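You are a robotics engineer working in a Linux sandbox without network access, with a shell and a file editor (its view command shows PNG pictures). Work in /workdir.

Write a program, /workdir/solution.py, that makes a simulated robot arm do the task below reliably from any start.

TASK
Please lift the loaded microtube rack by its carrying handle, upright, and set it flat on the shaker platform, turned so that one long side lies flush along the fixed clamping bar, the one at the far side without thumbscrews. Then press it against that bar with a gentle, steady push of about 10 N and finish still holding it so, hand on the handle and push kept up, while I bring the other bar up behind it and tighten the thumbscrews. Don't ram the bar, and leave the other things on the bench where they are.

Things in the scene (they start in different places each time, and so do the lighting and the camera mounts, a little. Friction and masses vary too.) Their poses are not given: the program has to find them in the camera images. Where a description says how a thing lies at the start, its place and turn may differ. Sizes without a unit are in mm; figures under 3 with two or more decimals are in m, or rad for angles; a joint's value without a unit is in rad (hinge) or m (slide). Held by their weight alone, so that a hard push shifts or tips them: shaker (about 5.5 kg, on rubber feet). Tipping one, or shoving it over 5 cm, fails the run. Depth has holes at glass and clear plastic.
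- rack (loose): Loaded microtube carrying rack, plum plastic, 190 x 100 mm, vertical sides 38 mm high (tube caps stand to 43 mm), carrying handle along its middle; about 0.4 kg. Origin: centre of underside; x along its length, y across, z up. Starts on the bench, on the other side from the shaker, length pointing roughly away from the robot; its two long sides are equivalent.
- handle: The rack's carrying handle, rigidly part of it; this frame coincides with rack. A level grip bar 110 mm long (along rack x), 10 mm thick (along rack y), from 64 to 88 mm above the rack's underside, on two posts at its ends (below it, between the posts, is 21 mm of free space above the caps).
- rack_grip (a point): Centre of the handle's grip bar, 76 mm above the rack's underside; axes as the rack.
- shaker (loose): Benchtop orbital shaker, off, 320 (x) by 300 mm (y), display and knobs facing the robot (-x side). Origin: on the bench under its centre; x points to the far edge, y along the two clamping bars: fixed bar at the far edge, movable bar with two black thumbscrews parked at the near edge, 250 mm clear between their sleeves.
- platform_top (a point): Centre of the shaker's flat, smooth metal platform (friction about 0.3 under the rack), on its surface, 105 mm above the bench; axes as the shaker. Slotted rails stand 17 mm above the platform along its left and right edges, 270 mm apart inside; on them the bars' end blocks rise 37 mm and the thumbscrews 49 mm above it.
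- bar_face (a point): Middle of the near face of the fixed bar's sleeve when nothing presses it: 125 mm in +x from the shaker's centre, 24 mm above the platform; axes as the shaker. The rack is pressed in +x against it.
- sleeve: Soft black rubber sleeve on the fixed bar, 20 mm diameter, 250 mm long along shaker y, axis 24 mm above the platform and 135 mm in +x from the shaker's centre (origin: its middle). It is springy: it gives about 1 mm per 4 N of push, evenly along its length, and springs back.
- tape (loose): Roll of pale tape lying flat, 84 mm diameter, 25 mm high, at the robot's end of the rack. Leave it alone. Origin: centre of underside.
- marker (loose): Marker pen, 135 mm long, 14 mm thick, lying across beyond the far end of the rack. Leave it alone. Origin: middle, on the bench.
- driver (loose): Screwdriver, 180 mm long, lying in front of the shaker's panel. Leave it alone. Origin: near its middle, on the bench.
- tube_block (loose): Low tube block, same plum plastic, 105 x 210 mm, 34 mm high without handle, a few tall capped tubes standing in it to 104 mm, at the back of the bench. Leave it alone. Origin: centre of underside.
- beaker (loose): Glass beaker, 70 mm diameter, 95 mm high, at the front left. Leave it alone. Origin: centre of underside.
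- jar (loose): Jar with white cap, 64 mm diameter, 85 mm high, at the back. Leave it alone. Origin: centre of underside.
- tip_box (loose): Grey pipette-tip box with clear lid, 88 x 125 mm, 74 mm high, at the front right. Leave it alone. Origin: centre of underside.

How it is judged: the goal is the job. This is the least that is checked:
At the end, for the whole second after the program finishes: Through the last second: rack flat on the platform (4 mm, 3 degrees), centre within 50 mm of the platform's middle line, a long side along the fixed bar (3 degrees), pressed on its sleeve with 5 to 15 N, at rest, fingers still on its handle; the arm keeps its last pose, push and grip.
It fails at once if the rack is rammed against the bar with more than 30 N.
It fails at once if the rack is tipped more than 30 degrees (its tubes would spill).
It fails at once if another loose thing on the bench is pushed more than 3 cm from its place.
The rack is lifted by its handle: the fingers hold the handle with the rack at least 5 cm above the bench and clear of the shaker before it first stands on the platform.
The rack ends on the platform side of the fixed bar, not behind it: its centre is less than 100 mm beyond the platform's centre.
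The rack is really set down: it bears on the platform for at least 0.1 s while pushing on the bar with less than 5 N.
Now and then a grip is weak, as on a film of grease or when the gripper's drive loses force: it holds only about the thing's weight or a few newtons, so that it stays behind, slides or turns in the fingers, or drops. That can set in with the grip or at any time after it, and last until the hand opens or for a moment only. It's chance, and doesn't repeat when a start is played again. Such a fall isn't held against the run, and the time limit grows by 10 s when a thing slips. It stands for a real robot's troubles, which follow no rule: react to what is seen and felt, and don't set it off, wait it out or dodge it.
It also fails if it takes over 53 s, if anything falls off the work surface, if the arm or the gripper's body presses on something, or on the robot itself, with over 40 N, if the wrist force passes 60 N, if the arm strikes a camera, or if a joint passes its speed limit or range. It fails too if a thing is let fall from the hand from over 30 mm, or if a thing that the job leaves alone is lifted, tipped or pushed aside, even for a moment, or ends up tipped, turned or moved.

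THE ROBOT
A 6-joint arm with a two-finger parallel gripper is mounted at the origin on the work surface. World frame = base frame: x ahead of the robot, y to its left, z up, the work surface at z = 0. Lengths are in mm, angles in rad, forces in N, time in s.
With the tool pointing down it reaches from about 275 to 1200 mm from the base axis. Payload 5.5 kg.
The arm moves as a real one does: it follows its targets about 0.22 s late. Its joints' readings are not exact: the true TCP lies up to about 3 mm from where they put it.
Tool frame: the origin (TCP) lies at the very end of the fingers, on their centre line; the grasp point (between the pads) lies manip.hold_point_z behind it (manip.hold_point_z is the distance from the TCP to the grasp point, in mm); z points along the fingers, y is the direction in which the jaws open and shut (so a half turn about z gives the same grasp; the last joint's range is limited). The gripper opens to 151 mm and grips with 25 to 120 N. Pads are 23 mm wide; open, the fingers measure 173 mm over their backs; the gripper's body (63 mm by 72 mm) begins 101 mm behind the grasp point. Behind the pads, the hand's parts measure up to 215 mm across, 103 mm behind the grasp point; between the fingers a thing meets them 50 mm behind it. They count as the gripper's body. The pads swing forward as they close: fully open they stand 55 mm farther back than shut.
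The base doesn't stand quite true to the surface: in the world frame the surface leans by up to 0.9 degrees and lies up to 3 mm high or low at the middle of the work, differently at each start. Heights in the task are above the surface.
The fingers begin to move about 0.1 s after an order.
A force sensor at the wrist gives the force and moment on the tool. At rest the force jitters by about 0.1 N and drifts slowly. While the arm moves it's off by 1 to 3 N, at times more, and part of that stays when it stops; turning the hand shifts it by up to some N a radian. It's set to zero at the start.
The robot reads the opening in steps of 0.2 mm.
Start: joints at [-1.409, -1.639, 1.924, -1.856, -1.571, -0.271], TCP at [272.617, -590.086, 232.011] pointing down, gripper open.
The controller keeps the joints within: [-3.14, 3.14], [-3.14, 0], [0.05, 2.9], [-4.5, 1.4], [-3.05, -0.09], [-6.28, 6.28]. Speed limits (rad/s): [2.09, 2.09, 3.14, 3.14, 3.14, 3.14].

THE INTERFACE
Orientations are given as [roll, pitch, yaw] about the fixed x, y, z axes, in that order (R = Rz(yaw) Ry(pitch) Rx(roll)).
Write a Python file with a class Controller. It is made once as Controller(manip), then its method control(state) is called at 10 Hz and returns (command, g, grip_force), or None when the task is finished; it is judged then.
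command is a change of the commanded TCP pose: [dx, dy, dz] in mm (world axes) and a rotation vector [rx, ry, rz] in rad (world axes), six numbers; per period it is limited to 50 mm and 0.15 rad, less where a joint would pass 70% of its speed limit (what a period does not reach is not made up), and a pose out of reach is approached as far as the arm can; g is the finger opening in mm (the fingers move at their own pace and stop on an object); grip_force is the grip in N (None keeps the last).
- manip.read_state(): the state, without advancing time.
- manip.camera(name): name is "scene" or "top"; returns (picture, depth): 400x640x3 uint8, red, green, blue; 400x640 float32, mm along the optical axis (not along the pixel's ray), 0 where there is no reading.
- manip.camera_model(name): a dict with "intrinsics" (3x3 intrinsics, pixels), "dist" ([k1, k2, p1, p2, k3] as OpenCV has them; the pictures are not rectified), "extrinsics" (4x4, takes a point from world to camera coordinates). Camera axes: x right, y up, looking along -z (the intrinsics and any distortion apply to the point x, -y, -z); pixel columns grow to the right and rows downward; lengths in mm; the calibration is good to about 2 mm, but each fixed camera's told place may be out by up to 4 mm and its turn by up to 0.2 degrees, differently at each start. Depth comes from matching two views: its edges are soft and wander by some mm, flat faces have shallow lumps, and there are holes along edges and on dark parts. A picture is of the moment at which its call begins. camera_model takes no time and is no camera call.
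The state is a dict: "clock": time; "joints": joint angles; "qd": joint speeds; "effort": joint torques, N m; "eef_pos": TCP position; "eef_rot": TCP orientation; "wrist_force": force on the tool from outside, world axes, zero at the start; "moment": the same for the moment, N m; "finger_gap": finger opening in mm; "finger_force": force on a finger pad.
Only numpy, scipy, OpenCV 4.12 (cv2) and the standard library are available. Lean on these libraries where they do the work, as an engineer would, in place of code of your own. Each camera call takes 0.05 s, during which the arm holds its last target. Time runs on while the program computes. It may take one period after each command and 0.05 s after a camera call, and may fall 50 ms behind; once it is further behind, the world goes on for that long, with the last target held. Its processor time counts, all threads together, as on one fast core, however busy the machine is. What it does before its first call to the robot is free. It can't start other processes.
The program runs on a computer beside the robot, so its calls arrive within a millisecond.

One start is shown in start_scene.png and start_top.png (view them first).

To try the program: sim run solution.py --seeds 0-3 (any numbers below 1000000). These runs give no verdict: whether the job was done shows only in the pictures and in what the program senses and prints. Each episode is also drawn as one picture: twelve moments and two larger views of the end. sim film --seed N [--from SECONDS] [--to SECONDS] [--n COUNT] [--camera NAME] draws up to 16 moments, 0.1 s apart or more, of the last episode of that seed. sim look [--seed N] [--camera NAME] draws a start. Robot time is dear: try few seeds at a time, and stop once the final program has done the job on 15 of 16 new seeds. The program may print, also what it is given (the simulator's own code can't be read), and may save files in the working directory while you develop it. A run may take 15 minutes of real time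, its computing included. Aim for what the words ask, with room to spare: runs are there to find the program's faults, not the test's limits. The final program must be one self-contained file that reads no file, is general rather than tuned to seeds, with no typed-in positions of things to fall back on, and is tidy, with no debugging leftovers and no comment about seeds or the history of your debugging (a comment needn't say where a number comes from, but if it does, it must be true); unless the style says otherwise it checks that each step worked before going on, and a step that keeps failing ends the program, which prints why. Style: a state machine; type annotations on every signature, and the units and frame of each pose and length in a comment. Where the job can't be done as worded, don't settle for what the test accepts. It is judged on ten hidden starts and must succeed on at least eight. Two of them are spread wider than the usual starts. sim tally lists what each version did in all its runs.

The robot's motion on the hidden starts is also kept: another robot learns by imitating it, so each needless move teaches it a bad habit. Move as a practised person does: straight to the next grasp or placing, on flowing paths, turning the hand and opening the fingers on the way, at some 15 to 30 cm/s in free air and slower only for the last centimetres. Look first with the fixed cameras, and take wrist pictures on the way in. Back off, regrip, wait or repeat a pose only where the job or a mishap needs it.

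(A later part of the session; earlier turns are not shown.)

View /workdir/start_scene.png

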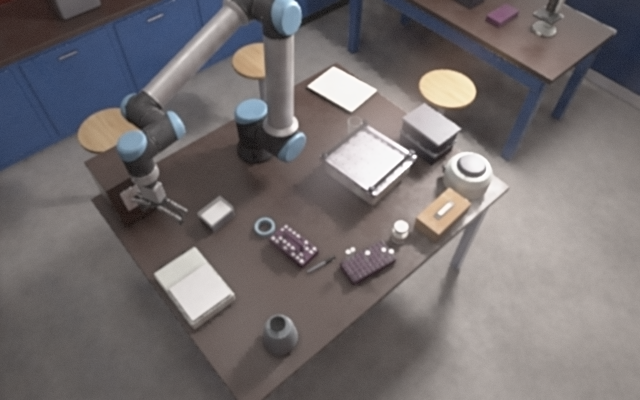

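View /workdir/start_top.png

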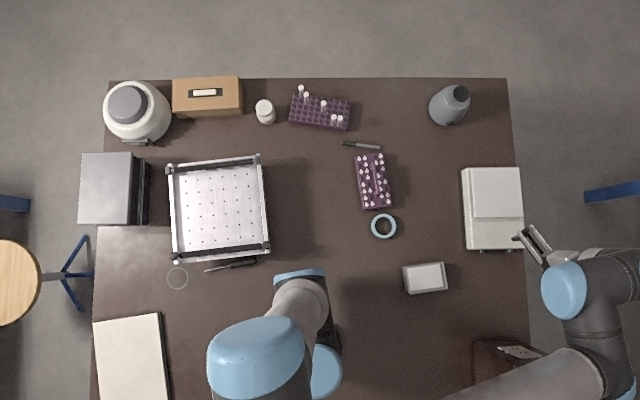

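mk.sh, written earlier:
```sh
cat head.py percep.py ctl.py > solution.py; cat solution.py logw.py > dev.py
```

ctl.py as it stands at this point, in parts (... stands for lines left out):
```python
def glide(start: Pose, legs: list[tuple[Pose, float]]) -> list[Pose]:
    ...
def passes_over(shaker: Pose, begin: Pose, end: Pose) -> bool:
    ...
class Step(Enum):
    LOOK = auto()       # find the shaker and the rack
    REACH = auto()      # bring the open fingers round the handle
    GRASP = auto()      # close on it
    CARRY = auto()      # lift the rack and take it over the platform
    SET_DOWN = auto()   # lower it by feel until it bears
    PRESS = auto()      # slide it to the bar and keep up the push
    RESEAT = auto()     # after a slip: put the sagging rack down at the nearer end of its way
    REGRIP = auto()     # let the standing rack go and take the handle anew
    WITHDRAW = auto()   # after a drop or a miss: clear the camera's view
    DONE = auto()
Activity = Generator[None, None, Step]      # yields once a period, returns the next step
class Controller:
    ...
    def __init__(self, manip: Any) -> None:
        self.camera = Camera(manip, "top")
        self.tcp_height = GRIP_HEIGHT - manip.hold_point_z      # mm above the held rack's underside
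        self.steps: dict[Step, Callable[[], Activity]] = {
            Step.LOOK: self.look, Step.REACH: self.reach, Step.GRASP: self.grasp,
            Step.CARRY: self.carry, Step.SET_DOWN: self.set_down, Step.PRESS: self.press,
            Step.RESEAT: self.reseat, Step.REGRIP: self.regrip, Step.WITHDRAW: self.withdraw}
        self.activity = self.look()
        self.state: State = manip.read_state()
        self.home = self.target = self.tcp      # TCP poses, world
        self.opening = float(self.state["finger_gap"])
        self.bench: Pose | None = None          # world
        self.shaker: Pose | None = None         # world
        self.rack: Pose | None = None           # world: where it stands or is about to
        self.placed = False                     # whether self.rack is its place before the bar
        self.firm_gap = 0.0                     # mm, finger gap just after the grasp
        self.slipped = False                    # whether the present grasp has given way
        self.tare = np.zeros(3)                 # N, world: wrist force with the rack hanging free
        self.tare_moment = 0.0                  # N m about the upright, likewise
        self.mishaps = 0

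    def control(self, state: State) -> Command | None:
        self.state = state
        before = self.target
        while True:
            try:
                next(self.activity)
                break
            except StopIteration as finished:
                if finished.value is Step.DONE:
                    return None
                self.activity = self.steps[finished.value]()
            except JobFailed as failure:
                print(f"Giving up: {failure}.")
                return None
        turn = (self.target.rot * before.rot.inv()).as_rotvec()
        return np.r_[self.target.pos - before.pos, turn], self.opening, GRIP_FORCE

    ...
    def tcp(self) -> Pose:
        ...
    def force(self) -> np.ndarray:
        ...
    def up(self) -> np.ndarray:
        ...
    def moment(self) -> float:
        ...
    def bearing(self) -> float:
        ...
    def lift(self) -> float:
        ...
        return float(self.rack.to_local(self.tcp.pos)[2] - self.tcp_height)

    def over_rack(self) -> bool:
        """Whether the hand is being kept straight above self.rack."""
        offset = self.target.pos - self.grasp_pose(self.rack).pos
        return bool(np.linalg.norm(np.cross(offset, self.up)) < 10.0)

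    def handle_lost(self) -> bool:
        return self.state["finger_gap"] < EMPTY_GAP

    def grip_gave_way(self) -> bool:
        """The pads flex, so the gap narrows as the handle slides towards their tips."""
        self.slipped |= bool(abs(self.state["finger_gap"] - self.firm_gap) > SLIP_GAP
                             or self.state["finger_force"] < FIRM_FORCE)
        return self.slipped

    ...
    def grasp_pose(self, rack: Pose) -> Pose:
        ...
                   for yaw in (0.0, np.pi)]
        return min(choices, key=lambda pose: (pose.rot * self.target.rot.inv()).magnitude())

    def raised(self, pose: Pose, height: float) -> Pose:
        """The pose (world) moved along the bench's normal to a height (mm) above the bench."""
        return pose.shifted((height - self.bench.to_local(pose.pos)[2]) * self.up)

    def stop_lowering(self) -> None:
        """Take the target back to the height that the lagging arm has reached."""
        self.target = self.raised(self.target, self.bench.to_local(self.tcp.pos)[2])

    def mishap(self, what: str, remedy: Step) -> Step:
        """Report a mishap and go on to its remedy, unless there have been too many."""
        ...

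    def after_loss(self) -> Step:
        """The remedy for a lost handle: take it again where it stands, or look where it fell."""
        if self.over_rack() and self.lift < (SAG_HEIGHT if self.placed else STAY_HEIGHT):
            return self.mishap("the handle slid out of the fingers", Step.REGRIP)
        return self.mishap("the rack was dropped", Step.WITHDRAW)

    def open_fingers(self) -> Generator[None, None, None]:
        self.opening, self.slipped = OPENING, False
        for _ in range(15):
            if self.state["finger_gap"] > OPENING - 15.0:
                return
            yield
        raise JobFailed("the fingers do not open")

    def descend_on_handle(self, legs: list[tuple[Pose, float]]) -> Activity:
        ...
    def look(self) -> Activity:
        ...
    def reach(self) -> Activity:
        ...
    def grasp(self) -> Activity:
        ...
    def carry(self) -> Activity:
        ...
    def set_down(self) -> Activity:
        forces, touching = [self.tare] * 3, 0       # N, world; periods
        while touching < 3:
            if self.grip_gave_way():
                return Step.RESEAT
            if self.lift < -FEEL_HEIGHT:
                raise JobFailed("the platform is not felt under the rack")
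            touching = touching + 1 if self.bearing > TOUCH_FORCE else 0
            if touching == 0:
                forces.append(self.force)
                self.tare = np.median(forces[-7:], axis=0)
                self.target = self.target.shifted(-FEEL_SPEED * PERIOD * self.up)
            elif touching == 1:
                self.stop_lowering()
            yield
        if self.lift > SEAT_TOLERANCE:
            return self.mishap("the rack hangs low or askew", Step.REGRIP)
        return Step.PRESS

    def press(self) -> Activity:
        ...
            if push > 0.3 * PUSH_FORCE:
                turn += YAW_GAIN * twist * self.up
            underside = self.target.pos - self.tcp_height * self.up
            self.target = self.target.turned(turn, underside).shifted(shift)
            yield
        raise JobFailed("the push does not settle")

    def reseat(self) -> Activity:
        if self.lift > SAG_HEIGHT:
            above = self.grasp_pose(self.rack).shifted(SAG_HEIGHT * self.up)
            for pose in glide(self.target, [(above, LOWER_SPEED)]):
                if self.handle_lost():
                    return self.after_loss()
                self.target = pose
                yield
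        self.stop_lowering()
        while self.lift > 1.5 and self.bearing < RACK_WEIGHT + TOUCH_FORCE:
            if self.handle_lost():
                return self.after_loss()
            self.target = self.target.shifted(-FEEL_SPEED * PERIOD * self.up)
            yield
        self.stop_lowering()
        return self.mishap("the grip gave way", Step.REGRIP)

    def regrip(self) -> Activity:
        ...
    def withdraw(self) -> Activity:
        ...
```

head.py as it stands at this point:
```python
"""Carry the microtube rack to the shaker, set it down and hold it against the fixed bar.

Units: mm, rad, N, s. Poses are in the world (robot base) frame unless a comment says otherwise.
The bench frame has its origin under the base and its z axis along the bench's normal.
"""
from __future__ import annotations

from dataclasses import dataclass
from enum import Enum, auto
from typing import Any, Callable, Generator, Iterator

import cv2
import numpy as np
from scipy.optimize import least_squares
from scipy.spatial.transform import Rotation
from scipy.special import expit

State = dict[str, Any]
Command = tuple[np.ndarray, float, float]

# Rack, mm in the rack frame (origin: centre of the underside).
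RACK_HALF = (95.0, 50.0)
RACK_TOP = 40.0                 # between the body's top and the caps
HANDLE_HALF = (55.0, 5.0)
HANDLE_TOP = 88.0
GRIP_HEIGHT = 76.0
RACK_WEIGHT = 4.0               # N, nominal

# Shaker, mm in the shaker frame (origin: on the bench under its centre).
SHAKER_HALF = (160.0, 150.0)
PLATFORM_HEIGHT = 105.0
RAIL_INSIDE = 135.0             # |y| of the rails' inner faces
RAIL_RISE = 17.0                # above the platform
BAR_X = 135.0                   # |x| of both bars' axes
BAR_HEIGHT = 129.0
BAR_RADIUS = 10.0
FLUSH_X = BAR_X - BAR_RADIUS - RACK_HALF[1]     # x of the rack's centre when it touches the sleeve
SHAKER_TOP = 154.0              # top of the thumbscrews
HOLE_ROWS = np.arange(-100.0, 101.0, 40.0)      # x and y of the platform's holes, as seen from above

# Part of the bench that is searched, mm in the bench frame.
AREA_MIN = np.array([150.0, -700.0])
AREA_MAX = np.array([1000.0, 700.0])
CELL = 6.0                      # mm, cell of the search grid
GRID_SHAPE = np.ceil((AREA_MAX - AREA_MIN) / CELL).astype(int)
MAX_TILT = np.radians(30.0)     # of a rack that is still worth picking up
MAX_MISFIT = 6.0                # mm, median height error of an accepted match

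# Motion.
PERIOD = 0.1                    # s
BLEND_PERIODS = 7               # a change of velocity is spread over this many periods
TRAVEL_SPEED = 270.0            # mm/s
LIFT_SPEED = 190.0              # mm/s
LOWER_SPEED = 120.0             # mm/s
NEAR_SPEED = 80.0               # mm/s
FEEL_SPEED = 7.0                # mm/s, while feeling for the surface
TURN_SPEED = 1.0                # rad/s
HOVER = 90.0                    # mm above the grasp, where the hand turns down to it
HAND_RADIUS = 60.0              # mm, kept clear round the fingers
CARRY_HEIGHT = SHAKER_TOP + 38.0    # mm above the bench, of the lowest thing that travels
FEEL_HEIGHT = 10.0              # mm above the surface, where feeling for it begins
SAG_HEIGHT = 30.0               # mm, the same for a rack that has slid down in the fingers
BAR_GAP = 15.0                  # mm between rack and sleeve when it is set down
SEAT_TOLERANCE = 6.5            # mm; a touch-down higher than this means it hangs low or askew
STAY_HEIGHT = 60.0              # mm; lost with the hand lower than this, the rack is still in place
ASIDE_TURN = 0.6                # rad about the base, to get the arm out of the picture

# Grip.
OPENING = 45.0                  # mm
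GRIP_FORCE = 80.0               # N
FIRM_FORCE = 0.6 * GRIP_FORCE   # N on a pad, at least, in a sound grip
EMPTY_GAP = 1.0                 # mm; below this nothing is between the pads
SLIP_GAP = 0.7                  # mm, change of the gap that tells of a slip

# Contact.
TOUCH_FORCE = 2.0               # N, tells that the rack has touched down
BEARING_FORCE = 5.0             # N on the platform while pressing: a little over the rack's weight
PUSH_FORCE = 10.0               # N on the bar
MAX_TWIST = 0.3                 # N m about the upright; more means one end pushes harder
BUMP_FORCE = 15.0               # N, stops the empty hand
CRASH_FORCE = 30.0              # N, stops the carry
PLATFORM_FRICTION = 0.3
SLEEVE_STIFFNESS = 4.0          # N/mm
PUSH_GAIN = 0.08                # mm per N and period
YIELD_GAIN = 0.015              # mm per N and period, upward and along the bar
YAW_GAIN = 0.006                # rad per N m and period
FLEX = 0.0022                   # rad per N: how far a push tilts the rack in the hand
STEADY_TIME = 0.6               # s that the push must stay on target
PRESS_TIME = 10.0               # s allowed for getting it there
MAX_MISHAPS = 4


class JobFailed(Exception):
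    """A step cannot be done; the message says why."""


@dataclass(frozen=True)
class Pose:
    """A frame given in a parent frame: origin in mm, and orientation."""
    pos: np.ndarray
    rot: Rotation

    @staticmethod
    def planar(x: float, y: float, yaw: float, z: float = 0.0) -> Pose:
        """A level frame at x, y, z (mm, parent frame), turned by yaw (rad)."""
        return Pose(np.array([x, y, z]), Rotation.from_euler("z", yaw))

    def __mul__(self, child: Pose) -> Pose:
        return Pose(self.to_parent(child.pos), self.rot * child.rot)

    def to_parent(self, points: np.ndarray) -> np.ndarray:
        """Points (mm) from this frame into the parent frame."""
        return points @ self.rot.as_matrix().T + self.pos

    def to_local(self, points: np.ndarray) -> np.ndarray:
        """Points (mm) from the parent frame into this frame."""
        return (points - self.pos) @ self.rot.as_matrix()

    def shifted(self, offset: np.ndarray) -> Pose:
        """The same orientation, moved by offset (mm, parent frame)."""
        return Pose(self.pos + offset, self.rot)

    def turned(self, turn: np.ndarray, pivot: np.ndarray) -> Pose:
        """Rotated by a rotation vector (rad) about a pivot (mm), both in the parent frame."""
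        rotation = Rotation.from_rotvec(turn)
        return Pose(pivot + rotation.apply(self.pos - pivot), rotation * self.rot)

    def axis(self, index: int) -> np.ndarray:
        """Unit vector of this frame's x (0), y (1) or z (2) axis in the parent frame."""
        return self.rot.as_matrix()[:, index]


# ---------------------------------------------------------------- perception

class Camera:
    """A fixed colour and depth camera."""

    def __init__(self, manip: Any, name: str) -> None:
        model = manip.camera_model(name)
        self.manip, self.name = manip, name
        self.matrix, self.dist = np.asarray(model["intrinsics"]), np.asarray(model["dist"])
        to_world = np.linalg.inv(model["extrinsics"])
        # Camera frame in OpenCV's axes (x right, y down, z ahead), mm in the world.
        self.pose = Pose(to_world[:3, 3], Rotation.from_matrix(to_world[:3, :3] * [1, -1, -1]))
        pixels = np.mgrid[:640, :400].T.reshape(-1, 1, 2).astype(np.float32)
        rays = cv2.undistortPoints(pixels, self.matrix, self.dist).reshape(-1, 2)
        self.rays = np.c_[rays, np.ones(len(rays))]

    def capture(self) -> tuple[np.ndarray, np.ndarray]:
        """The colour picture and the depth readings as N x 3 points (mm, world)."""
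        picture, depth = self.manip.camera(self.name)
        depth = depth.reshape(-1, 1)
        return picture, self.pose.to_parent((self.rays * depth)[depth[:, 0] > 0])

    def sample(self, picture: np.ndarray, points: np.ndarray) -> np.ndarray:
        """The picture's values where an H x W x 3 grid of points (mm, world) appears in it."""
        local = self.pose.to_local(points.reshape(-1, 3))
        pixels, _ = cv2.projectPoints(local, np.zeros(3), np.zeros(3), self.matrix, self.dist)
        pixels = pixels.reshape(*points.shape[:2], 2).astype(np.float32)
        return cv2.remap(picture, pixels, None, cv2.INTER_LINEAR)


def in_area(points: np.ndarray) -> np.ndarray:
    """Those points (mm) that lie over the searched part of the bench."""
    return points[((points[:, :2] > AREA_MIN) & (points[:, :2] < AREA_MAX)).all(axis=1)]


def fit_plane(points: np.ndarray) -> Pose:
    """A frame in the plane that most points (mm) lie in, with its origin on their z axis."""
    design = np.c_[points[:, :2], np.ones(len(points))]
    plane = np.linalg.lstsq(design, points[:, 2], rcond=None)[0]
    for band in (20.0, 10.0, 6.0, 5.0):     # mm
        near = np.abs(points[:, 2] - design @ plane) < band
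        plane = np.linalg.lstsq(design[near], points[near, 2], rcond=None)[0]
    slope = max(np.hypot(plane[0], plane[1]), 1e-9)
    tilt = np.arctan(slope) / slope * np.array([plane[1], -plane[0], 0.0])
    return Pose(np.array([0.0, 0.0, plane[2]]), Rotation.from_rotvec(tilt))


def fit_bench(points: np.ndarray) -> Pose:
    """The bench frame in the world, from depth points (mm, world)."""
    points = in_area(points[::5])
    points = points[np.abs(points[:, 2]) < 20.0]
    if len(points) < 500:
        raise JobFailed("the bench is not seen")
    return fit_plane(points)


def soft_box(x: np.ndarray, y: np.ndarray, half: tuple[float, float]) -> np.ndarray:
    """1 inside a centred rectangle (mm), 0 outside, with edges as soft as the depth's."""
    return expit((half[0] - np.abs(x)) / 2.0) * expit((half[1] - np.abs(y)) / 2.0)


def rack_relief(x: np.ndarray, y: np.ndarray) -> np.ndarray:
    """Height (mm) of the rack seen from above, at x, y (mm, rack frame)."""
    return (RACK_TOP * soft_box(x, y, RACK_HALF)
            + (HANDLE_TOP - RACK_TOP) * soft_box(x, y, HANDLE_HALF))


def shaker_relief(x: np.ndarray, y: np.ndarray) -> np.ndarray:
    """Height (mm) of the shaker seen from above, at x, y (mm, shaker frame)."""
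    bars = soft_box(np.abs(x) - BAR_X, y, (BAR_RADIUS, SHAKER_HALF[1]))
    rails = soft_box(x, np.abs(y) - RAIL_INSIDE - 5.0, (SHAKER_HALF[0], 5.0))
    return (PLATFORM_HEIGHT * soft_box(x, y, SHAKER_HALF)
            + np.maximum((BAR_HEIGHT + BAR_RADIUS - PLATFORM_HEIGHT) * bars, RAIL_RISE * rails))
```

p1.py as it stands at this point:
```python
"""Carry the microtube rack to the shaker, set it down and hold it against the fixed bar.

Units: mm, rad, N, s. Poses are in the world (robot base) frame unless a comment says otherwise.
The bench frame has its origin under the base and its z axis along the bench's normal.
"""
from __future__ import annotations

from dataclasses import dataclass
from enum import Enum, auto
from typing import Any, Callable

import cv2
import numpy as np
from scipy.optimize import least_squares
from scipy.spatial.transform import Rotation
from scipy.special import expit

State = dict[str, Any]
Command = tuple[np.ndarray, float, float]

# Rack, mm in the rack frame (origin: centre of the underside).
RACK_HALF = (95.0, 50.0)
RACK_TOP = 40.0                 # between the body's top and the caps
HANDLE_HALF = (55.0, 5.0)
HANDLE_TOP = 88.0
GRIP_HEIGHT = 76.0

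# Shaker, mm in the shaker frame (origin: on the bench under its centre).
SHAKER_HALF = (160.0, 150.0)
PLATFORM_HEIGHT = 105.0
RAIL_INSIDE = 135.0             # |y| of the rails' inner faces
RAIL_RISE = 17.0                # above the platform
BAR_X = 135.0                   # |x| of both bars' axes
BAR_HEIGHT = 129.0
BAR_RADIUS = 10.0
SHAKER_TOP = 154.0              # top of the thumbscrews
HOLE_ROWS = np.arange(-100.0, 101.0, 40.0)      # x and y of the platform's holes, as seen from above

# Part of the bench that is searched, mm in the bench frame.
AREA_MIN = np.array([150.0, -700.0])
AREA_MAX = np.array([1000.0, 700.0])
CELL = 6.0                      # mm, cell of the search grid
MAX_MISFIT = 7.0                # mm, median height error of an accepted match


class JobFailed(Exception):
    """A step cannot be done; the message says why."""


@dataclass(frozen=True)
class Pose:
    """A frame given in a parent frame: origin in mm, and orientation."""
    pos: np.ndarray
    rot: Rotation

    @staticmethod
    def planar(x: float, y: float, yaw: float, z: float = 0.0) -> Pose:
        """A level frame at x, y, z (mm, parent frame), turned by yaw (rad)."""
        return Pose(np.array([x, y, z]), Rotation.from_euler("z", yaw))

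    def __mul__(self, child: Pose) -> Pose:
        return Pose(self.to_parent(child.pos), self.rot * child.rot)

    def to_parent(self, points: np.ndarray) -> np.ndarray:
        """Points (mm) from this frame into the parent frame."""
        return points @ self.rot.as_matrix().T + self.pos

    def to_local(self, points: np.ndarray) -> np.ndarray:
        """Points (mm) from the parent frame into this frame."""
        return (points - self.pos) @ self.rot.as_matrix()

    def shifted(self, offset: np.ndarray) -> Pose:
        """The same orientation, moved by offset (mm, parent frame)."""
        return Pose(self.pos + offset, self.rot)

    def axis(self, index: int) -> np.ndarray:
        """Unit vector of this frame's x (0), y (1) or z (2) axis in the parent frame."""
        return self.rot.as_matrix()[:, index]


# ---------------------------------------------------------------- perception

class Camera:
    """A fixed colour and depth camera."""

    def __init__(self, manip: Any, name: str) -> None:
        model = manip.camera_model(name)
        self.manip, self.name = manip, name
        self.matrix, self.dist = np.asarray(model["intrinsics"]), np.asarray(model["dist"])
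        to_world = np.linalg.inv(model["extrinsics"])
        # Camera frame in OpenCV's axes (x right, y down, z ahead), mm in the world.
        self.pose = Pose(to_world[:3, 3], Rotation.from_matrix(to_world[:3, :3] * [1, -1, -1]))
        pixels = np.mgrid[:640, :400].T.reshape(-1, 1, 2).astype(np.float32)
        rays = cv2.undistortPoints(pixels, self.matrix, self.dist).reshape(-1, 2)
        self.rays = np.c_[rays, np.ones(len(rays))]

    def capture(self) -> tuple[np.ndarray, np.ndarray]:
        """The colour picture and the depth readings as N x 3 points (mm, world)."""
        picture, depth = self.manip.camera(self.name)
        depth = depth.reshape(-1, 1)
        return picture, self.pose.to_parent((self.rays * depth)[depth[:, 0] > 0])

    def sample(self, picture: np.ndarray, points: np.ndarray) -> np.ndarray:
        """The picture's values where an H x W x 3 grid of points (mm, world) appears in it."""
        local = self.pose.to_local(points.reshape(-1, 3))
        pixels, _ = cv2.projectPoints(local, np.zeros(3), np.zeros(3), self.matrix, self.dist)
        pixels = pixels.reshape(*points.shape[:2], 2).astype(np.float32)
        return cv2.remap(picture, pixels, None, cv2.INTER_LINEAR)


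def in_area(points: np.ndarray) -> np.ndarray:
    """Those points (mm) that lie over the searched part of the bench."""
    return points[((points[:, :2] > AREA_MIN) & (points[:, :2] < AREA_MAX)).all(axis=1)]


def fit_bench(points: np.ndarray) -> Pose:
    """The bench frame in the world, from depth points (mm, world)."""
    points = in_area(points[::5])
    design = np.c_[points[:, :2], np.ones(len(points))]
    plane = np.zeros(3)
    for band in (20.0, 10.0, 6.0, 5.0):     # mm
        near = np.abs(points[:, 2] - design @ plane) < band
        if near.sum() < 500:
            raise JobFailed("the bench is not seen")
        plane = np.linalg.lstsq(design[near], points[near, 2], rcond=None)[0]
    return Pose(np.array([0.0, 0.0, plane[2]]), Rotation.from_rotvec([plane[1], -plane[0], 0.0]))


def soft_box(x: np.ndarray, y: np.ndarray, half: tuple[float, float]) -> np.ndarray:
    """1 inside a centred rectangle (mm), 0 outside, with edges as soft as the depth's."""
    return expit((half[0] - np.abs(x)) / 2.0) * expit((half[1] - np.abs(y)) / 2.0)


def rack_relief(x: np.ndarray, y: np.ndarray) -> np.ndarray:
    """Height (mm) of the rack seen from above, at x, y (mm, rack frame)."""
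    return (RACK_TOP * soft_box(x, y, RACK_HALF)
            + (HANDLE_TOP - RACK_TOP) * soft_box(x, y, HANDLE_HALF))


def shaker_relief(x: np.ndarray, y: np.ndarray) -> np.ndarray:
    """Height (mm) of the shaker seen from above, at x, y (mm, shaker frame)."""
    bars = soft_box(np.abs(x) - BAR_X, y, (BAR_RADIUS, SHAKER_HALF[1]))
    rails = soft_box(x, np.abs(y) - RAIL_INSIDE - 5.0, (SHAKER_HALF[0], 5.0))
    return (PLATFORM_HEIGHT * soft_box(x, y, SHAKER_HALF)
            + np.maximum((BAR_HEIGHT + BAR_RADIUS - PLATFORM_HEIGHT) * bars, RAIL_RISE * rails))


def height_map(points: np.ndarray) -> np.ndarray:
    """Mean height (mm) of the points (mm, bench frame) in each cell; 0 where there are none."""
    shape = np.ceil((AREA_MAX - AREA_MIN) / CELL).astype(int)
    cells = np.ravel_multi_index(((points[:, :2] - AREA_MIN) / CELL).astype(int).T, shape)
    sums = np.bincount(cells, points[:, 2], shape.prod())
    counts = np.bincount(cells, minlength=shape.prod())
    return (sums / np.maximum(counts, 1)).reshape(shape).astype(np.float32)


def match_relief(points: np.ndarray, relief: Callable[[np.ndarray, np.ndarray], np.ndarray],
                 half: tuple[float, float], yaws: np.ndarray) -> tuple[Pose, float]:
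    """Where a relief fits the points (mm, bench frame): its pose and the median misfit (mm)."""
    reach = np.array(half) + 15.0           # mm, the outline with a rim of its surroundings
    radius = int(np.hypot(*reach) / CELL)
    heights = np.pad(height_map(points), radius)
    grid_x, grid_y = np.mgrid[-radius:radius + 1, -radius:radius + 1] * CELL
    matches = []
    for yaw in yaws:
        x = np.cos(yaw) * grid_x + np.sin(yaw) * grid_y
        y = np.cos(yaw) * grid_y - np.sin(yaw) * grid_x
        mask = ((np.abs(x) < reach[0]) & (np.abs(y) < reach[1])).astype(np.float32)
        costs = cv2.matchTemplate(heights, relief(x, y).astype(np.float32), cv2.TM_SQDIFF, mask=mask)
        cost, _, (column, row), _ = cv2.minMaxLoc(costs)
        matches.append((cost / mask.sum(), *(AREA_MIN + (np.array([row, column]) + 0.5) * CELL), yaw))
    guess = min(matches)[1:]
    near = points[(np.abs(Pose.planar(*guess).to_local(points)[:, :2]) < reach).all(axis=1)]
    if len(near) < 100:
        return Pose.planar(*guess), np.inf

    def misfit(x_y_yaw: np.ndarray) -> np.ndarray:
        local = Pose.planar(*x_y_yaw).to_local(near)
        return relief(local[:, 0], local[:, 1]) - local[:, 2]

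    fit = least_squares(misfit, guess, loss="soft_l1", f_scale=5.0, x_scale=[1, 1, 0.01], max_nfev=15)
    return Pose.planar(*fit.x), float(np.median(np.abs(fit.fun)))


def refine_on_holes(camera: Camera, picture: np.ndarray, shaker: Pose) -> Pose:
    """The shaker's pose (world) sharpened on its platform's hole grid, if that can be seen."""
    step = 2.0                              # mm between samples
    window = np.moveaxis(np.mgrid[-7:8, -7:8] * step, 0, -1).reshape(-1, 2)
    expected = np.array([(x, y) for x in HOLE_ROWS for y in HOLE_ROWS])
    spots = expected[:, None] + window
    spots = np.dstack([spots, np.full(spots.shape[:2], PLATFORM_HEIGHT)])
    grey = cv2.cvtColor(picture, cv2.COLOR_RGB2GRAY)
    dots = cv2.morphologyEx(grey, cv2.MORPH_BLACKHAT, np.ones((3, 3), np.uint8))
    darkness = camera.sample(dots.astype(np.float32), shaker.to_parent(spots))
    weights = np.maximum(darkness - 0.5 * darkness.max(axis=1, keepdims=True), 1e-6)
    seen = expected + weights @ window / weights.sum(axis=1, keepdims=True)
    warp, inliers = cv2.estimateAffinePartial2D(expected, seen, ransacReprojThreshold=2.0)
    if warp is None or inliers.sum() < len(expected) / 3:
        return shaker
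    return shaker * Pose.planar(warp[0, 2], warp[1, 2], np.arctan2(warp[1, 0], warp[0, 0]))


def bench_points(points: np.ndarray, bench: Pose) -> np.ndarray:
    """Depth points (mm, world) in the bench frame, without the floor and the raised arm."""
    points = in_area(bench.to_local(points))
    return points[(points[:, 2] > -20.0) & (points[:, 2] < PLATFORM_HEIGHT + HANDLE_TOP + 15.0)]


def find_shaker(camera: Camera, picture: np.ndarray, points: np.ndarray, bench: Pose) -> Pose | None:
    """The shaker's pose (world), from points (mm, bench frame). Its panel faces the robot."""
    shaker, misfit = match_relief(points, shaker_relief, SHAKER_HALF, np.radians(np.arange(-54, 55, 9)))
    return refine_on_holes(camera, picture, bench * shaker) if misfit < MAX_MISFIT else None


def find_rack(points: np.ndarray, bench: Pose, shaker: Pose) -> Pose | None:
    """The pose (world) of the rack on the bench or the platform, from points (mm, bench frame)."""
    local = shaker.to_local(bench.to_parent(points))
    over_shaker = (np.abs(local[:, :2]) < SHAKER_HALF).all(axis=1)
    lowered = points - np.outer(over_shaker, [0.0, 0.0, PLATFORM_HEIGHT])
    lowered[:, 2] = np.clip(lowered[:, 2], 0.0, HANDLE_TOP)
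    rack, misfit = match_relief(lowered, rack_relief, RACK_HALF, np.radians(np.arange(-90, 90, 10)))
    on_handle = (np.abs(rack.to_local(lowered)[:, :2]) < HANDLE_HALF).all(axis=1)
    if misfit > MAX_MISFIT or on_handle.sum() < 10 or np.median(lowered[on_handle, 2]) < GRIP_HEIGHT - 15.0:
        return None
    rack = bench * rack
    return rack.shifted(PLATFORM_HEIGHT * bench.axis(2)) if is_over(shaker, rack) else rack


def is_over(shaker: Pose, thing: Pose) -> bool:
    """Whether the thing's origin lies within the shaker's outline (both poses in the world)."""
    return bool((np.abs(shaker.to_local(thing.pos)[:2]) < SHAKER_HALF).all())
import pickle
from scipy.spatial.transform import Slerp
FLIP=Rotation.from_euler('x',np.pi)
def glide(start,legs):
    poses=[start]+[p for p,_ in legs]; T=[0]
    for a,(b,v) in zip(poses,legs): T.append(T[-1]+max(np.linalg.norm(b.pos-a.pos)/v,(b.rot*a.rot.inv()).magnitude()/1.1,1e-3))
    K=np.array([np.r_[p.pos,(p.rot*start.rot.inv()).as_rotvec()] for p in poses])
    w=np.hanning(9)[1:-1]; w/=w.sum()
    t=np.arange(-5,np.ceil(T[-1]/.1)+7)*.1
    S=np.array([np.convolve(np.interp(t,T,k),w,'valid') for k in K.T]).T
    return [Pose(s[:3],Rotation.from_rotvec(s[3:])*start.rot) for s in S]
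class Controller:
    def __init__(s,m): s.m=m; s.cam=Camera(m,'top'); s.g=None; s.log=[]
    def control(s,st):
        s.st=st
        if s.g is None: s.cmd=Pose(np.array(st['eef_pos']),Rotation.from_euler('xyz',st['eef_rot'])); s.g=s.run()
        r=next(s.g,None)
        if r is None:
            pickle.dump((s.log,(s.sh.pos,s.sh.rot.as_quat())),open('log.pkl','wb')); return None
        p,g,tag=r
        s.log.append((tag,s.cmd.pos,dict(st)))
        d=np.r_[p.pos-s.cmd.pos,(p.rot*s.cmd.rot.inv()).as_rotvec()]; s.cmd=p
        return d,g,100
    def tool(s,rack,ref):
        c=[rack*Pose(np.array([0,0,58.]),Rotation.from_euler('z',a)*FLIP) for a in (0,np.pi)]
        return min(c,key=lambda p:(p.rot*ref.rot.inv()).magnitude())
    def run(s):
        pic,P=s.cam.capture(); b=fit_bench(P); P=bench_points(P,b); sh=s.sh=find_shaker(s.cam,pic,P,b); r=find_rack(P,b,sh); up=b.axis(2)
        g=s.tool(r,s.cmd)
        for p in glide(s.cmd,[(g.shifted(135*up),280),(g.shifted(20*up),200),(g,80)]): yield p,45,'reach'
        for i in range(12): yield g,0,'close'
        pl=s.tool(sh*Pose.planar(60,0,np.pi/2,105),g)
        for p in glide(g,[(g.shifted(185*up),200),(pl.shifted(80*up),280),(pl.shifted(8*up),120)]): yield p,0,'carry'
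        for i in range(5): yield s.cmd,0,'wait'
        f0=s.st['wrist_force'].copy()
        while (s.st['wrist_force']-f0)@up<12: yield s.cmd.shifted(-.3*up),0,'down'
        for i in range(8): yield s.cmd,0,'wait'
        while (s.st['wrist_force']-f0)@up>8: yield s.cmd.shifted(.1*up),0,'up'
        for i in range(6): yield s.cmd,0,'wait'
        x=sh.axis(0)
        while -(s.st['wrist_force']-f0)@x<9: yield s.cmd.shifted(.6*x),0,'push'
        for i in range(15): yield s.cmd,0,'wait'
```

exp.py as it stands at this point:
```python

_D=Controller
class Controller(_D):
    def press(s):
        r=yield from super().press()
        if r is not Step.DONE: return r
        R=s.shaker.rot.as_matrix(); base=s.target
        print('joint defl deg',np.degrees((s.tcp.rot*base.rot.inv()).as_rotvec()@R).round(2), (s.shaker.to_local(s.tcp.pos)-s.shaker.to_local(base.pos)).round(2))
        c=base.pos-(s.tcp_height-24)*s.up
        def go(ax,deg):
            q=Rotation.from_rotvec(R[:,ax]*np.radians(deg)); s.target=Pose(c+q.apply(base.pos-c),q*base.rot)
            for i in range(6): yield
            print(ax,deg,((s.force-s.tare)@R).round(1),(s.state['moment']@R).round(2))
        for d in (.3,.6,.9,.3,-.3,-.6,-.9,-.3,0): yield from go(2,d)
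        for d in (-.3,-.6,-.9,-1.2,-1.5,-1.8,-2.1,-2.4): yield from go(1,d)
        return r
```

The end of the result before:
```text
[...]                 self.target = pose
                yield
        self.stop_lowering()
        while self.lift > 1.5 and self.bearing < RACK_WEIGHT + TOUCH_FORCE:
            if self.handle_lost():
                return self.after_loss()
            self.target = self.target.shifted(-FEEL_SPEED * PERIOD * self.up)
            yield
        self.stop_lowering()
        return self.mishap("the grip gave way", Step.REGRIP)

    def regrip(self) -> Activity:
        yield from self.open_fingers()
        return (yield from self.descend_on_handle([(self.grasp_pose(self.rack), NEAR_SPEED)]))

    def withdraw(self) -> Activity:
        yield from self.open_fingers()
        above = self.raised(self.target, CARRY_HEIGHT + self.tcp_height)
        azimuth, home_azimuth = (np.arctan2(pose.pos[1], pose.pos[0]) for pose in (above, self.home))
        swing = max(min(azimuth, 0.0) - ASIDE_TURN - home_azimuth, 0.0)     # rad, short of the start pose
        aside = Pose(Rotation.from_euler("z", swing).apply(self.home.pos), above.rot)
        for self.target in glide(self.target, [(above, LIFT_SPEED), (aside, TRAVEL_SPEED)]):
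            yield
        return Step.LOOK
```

```bash
cd /workdir; python3 - <<'E'
def sub(s,a,b):
    assert s.count(a)==1,a
    return s.replace(a,b)
c=open('ctl.py').read()
c=sub(c,"        before = self.target\n","")
c=sub(c,"self.home = self.target = self.tcp      # TCP poses, world","self.home = self.target = self.commanded = self.tcp     # TCP poses, world")
c=sub(c,'''        turn = (self.target.rot * before.rot.inv()).as_rotvec()
        return np.r_[self.target.pos - before.pos, turn], self.opening, GRIP_FORCE
''','''        shift = self.target.pos - self.commanded.pos
        turn = (self.target.rot * self.commanded.rot.inv()).as_rotvec()
        share = 1.0 / max(1.0, np.linalg.norm(shift) / MAX_SHIFT, np.linalg.norm(turn) / MAX_TURN)
        self.commanded = self.commanded.turned(share * turn, self.commanded.pos).shifted(share * shift)
        return share * np.r_[shift, turn], self.opening, GRIP_FORCE
''')
c=sub(c,'''    def reseat(self) -> Activity:
''','''    def reseat(self) -> Activity:
        self.match_height()
''')
c=sub(c,"                yield\n        self.stop_lowering()\n        while","                yield\n        while")
c=c.replace("stop_lowering","match_height")
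c=sub(c,"The pads flex, so the gap narrows as the handle slides towards their tips.","The gap narrows as the handle slides towards the fingertips, and widens if the grip fades.")
c=sub(c,'''    def handle_lost(self) -> bool:
''','''    def handle_lost(self) -> bool:
        """Whether the fingers have closed with nothing between them."""
''')
c=sub(c,'''    def open_fingers(self) -> Generator[None, None, None]:
''','''    def open_fingers(self) -> Generator[None, None, None]:
        """Let go, and wait until the fingers are clear of the handle."""
''')
open('ctl.py','w').write(c)
h=open('head.py').read()
h=sub(h,"MAX_MISFIT = 6.0","MAX_MISFIT = 7.0")
h=sub(h,"BLEND_PERIODS = 7 ","MAX_SHIFT = 40.0                # mm in one period\nMAX_TURN = 0.13                 # rad in one period\nBLEND_PERIODS = 7 ")
open('head.py','w').write(h)
E
sh mk.sh; sed -i 's/for d in (.3,.6,.9,.3,-.3,-.6,-.9,-.3,0): yield from go(2,d)/for d in (0,0,0): yield from go(2,d)/; s/(-.3,-.6,-.9,-1.2,-1.5,-1.8,-2.1,-2.4)/(-.3,-.6,-.9,-1.2)/' exp.py; cat dev.py exp.py > p3.py; sim run p3.py --seeds 16-17 | grep -v drawn
```

```text
seed 16: ran (19.67 s, 0.23 s of it while the program computed)
  peaks (forces smoothed over 0.04 s; joint_speed as a share of its limit): {'wrist_N': 14.78, 'joint_speed': 0.28}
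  printed:
    press at 9.3 lift 1.5
    Holding the rack against the bar with 9.8 N.
    joint defl deg [-0.01  0.21  0.02] [-1.58  0.04 -1.02]
    2 0 [-11.3   0.4   5.2] [0.13 5.01 0.02]
    2 0 [-11.3   0.2   5.4] [0.13 5.01 0.02]
    2 0 [-11.3   0.3   5.3] [ 0.11  5.01 -0.  ]
    1 -0.3 [-8.5  0.6  3.7] [0.24 4.17 0.03]
    1 -0.6 [-6.1  0.7  2.7] [0.31 3.42 0.02]
    1 -0.9 [-5.7  0.6  3.5] [0.28 3.48 0.03]
    1 -1.2 [-5.6  0.4  4.7] [0.21 3.42 0.01]
    logs/1799221163.468.pkl tcp [ 80.5   0.2 164.9] F [-5.6  0.4  4.7] M [0.21 3.42 0.01] gap 5.760000000000001 5.952
seed 17: ran (20.97 s, 0.23 s of it while the program computed)
  peaks (forces smoothed over 0.04 s; joint_speed as a share of its limit): {'wrist_N': 19.06, 'joint_speed': 0.37}
  printed:
    press at 10.7 lift 1.8
    Holding the rack against the bar with 9.8 N.
    joint defl deg [ 0.01  0.15 -0.02] [-1.24  0.07 -0.66]
    2 0 [-11.5  -0.4   5.5] [-0.32  4.98  0.  ]
    2 0 [-11.6  -0.4   5.5] [-0.31  4.97 -0.01]
    2 0 [-11.5  -0.4   5.4] [-0.33  4.97 -0.  ]
    1 -0.3 [-8.9 -0.4  4.2] [-0.39  4.08 -0.01]
    1 -0.6 [-6.9 -0.6  3.7] [-0.4   3.57 -0.01]
    1 -0.9 [-5.8 -0.4  3.8] [-0.37  3.31 -0.01]
    1 -1.2 [-6.   0.1  5.5] [-0.13  3.47  0.  ]
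    logs/1799221163.470.pkl tcp [ 84.    0.3 165.2] F [-6.   0.1  5.5] M [-0.13  3.47  0.  ] gap 5.760000000000001 5.952
2 run
```

```bash
cd /workdir; sim run solution.py --seeds 100-107; sim run solution.py --seeds 108-115
```

```text
seed 100: ran (19.97 s, 0.23 s of it while the program computed)
  peaks (forces smoothed over 0.04 s; joint_speed as a share of its limit): {'wrist_N': 16.24, 'joint_speed': 0.33}
  printed:
    14.4 s: the grip gave way while pressing; next: REGRIP.
    Holding the rack against the bar with 9.7 N.
seed 101: ran (15.17 s, 0.23 s of it while the program computed)
  peaks (forces smoothed over 0.04 s; joint_speed as a share of its limit): {'wrist_N': 20.93, 'joint_speed': 0.36}
  printed:
    Holding the rack against the bar with 9.9 N.
seed 102: ran (15.37 s, 0.22 s of it while the program computed)
  peaks (forces smoothed over 0.04 s; joint_speed as a share of its limit): {'wrist_N': 17.36, 'joint_speed': 0.32}
  printed:
    Holding the rack against the bar with 9.9 N.
seed 103: ran (15.27 s, 0.23 s of it while the program computed)
  peaks (forces smoothed over 0.04 s; joint_speed as a share of its limit): {'wrist_N': 17.74, 'joint_speed': 0.29}
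  printed:
    Holding the rack against the bar with 9.8 N.
seed 104: ran (20.86 s, 0.21 s of it while the program computed)
  peaks (forces smoothed over 0.04 s; joint_speed as a share of its limit): {'wrist_N': 16.05, 'joint_speed': 0.42}
  printed:
    13.1 s: the grip gave way; next: REGRIP.
    Holding the rack against the bar with 9.7 N.
seed 105: ran (18.47 s, 0.23 s of it while the program computed)
  peaks (forces smoothed over 0.04 s; joint_speed as a share of its limit): {'wrist_N': 13.77, 'joint_speed': 0.33}
  printed:
    6.3 s: the grip gave way; next: REGRIP.
    Holding the rack against the bar with 9.7 N.
seed 106: ran (15.27 s, 0.22 s of it while the program computed)
  peaks (forces smoothed over 0.04 s; joint_speed as a share of its limit): {'wrist_N': 15.61, 'joint_speed': 0.38}
  printed:
    Holding the rack against the bar with 9.8 N.
seed 107: ran (16.66 s, 0.21 s of it while the program computed)
  peaks (forces smoothed over 0.04 s; joint_speed as a share of its limit): {'wrist_N': 14.46, 'joint_speed': 0.4}
  printed:
    Holding the rack against the bar with 9.9 N.
seed 100 drawn, picture: /workdir/pics/film_49_100.png
seed 101 drawn, picture: /workdir/pics/film_49_101.png
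seed 102 drawn, picture: /workdir/pics/film_49_102.png
seed 103 drawn, picture: /workdir/pics/film_49_103.png
seed 104 drawn, picture: /workdir/pics/film_49_104.png
seed 105 drawn, picture: /workdir/pics/film_49_105.png
seed 106 drawn, picture: /workdir/pics/film_49_106.png
seed 107 drawn, picture: /workdir/pics/film_49_107.png
8 run
seed 108: ran (18.47 s, 0.22 s of it while the program computed)
  peaks (forces smoothed over 0.04 s; joint_speed as a share of its limit): {'wrist_N': 17.93, 'joint_speed': 0.41}
  printed:
    5.7 s: the grip gave way; next: REGRIP.
    Holding the rack against the bar with 9.8 N.
seed 109: ran (15.07 s, 0.22 s of it while the program computed)
  peaks (forces smoothed over 0.04 s; joint_speed as a share of its limit): {'wrist_N': 15.63, 'joint_speed': 0.45}
  printed:
    Holding the rack against the bar with 9.6 N.
seed 110: ran (25.26 s, 0.21 s of it while the program computed)
  peaks (forces smoothed over 0.04 s; joint_speed as a share of its limit): {'wrist_N': 21.45, 'joint_speed': 0.44}
  printed:
    4.3 s: the grip gave way; next: REGRIP.
    11.4 s: the grip gave way; next: REGRIP.
    Holding the rack against the bar with 9.6 N.
seed 111: ran (16.97 s, 0.22 s of it while the program computed)
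  peaks (forces smoothed over 0.04 s; joint_speed as a share of its limit): {'wrist_N': 13.78, 'joint_speed': 0.44}
  printed:
    Holding the rack against the bar with 9.8 N.
seed 112: ran (17.16 s, 0.21 s of it while the program computed)
  peaks (forces smoothed over 0.04 s; joint_speed as a share of its limit): {'wrist_N': 15.28, 'joint_speed': 0.34}
  printed:
    Holding the rack against the bar with 9.7 N.
seed 113: ran (17.47 s, 0.23 s of it while the program computed)
  peaks (forces smoothed over 0.04 s; joint_speed as a share of its limit): {'wrist_N': 16.65, 'joint_speed': 0.33}
  printed:
    Holding the rack against the bar with 9.8 N.
seed 114: ran (15.47 s, 0.22 s of it while the program computed)
  peaks (forces smoothed over 0.04 s; joint_speed as a share of its limit): {'wrist_N': 19.92, 'joint_speed': 0.44}
  printed:
    Holding the rack against the bar with 9.8 N.
seed 115: ran (14.87 s, 0.22 s of it while the program computed)
  peaks (forces smoothed over 0.04 s; joint_speed as a share of its limit): {'wrist_N': 13.87, 'joint_speed': 0.41}
  printed:
    Holding the rack against the bar with 9.8 N.
seed 108 drawn, picture: /workdir/pics/film_57_108.png
seed 109 drawn, picture: /workdir/pics/film_57_109.png
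seed 110 drawn, picture: /workdir/pics/film_57_110.png
seed 111 drawn, picture: /workdir/pics/film_57_111.png
seed 112 drawn, picture: /workdir/pics/film_57_112.png
seed 113 drawn, picture: /workdir/pics/film_57_113.png
seed 114 drawn, picture: /workdir/pics/film_57_114.png
seed 115 drawn, picture: /workdir/pics/film_57_115.png
8 run
```

```bash
cd /workdir; python3 - <<'E'
import cv2,glob,numpy as np
t=[]
for s in range(100,116):
    im=cv2.imread(glob.glob(f'pics/film_*_{s}.png')[0])
    e=cv2.resize(im[790:1040,770:1100],(480,364),interpolation=cv2.INTER_CUBIC)
    cv2.putText(e,str(s),(5,20),0,.7,(0,255,255),2); t.append(e)
cv2.imwrite('o.png',np.vstack([np.hstack(t[i*4:i*4+4]) for i in range(4)]))
E
sim tally
```

View /workdir/o.png

View /workdir/pics/film_57_110.png

```text
versions 1-4: 14 runs
version 5, dev.py: 8 runs, on seeds 0-7; peak wrist force 19 N, highest fall 0 mm, largest shift of a thing to be left alone 0 mm
version 6, p3.py: 2 runs, on seeds 0-1; peak wrist force 19 N, highest fall 0 mm, largest shift of a thing to be left alone 0 mm
version 7, dev.py: 8 runs, on seeds 8-15; peak wrist force 21 N, highest fall 0 mm, largest shift of a thing to be left alone 0 mm
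version 8, q0.py: 1 runs, on seeds 0; peak wrist force 15 N, highest fall 0 mm, largest shift of a thing to be left alone 0 mm
version 9, q1.py: 1 runs, on seeds 1; peak wrist force 52 N, highest fall 0 mm, largest shift of a thing to be left alone 0 mm
version 10, q2.py: 1 runs, on seeds 2; peak wrist force 18 N, highest fall 47 mm, largest shift of a thing to be left alone 0 mm
version 11, q4.py: 1 runs, on seeds 4; peak wrist force 16 N, highest fall 59 mm, largest shift of a thing to be left alone 0 mm
version 12, q2.py: 1 runs, on seeds 2; peak wrist force 18 N, highest fall 37 mm, largest shift of a thing to be left alone 0 mm
version 13, q3.py: 1 runs, on seeds 3; peak wrist force 17 N, highest fall 140 mm, largest shift of a thing to be left alone 0 mm
version 14, q7.py: 1 runs, on seeds 7; peak wrist force 16 N, highest fall 43 mm, largest shift of a thing to be left alone 0 mm
version 15, p3.py: 2 runs, on seeds 16-17; peak wrist force 19 N, highest fall 0 mm, largest shift of a thing to be left alone 0 mm
version 16, solution.py as it stands: 16 runs, on seeds 100-115; peak wrist force 21 N, highest fall 0 mm, largest shift of a thing to be left alone 0 mm
```

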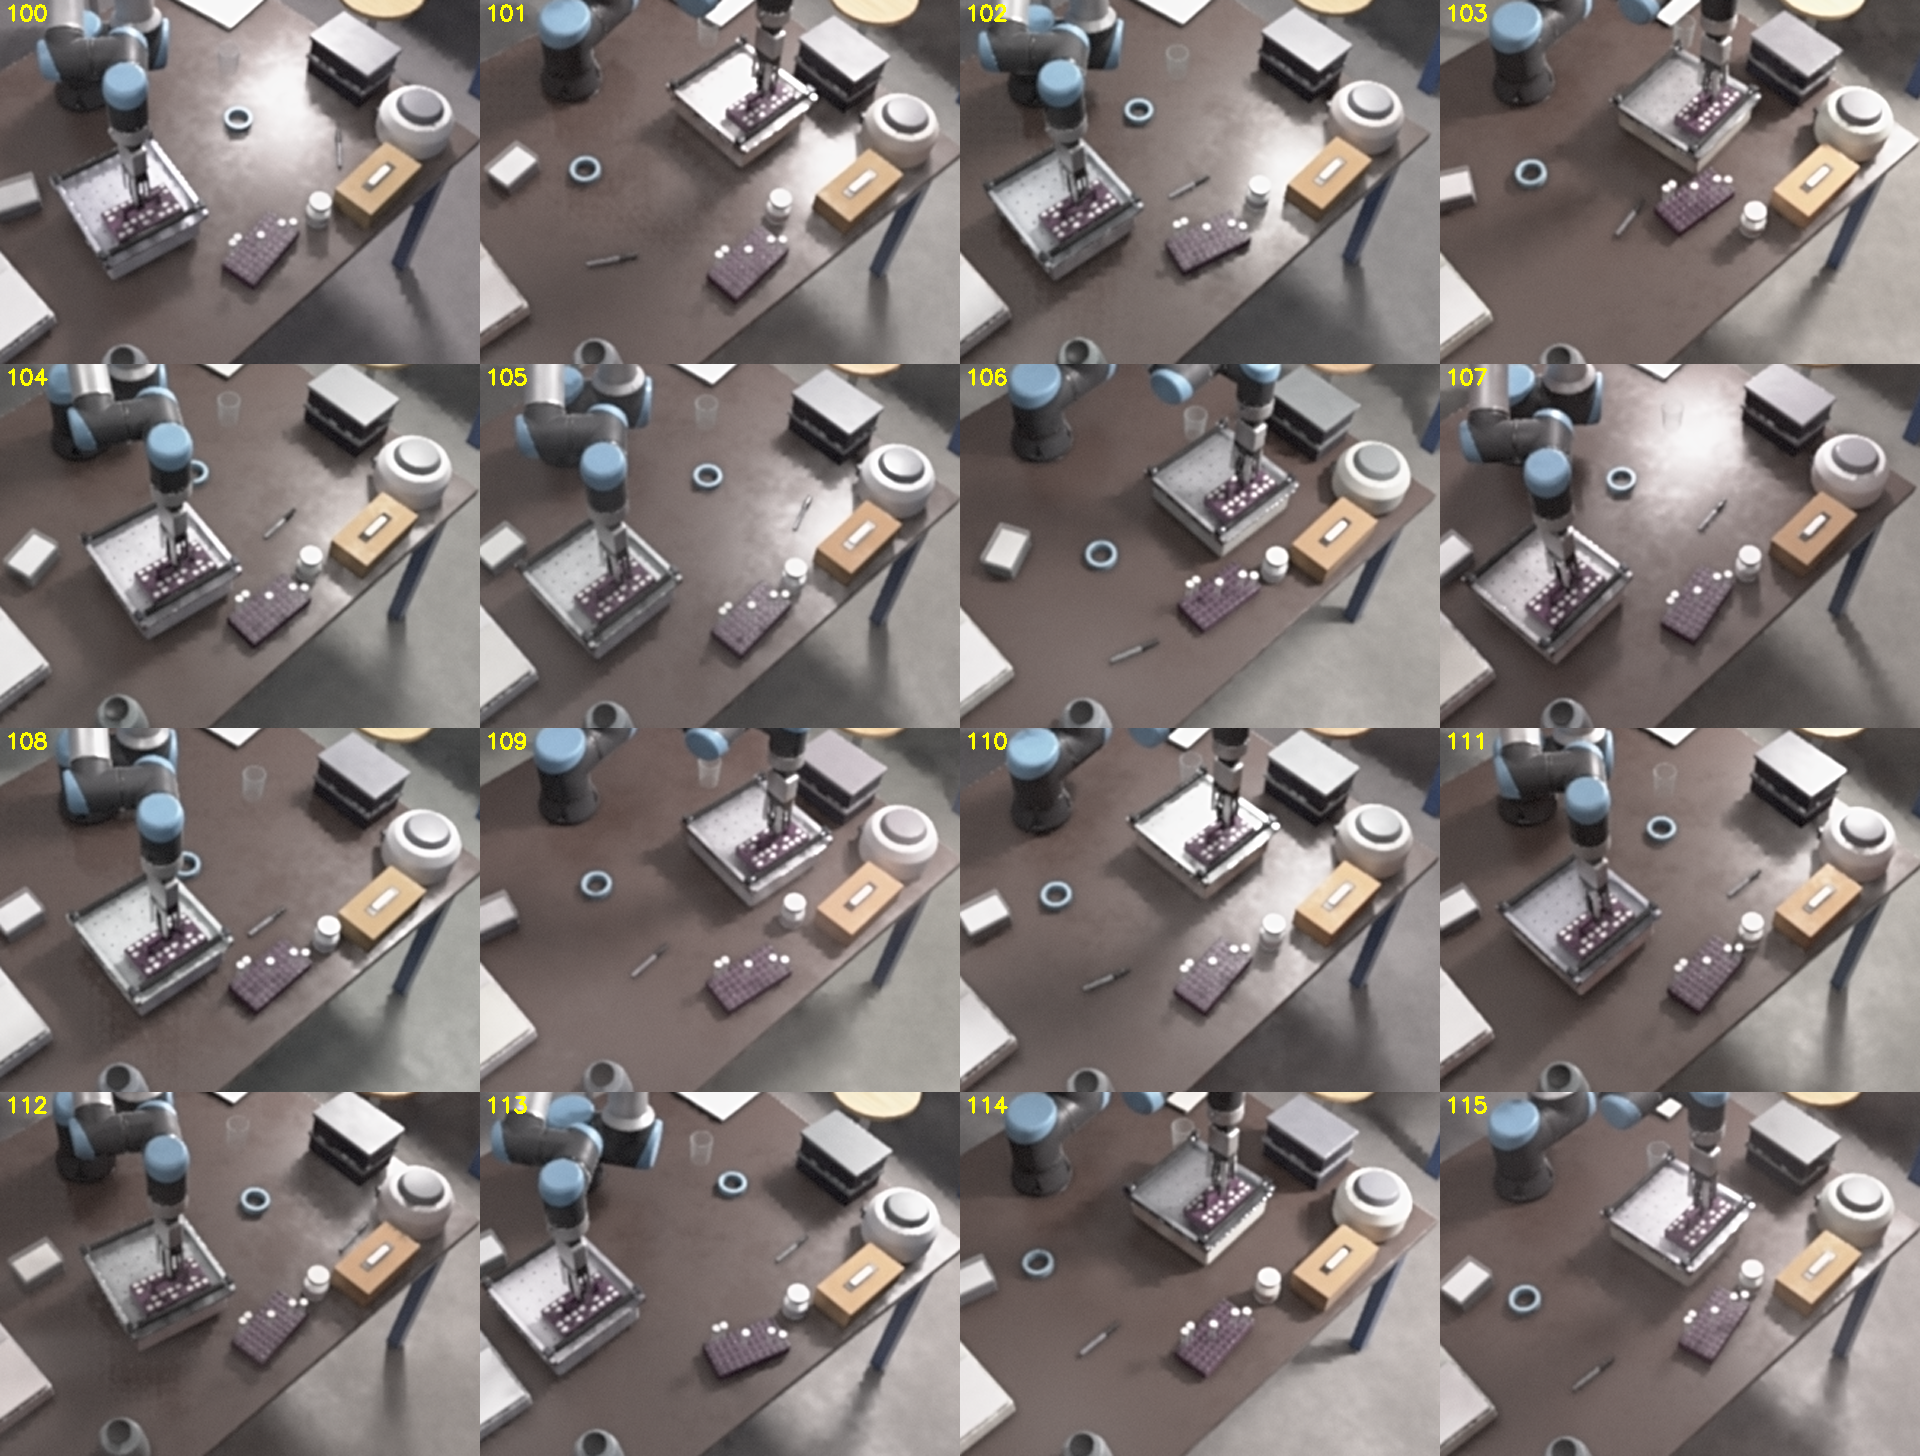

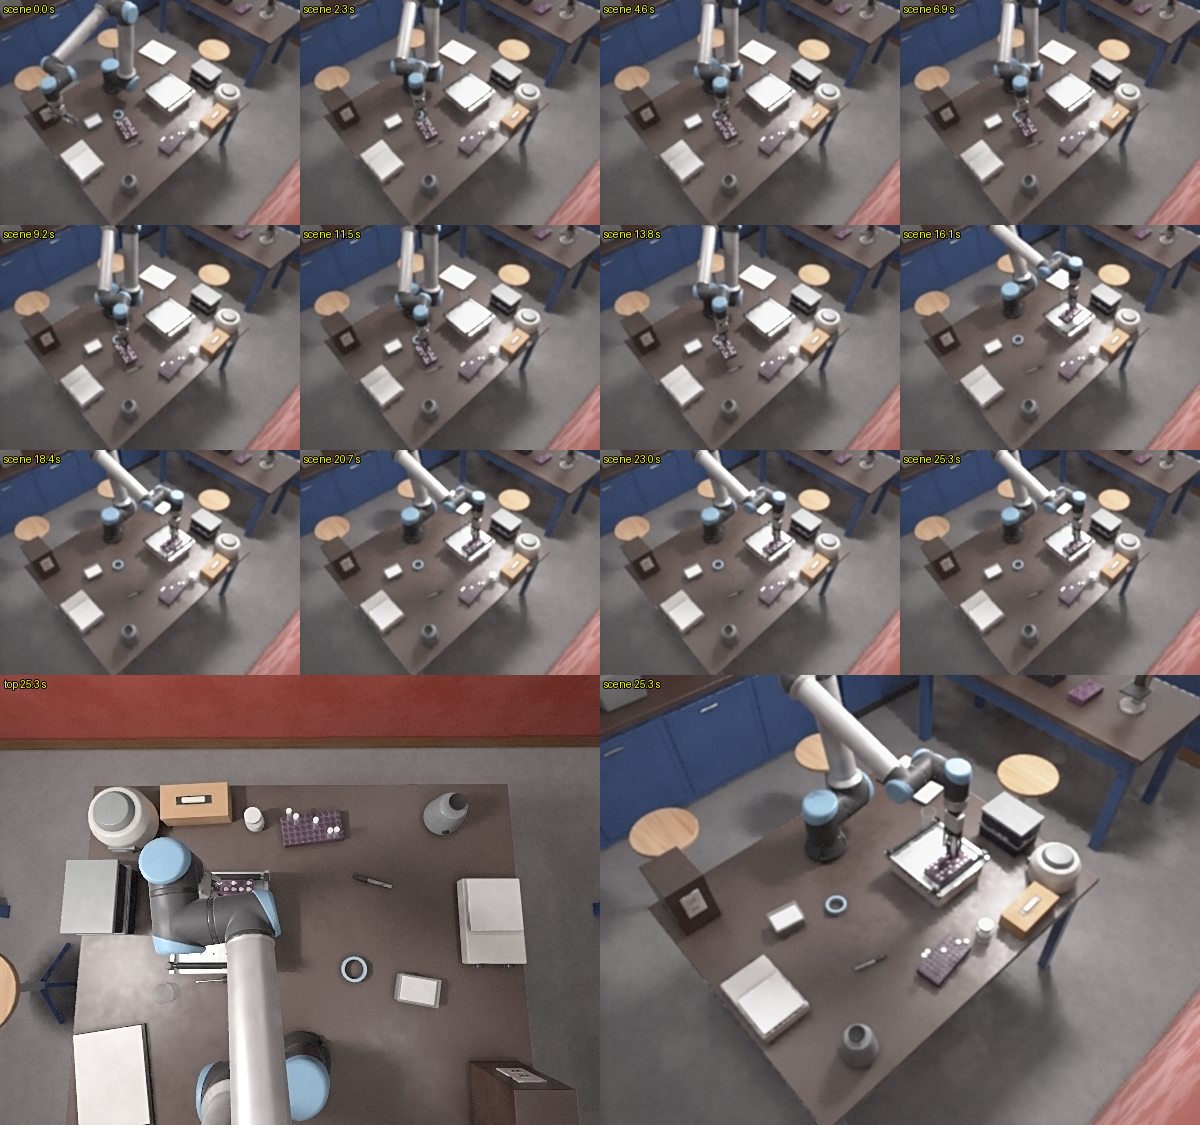

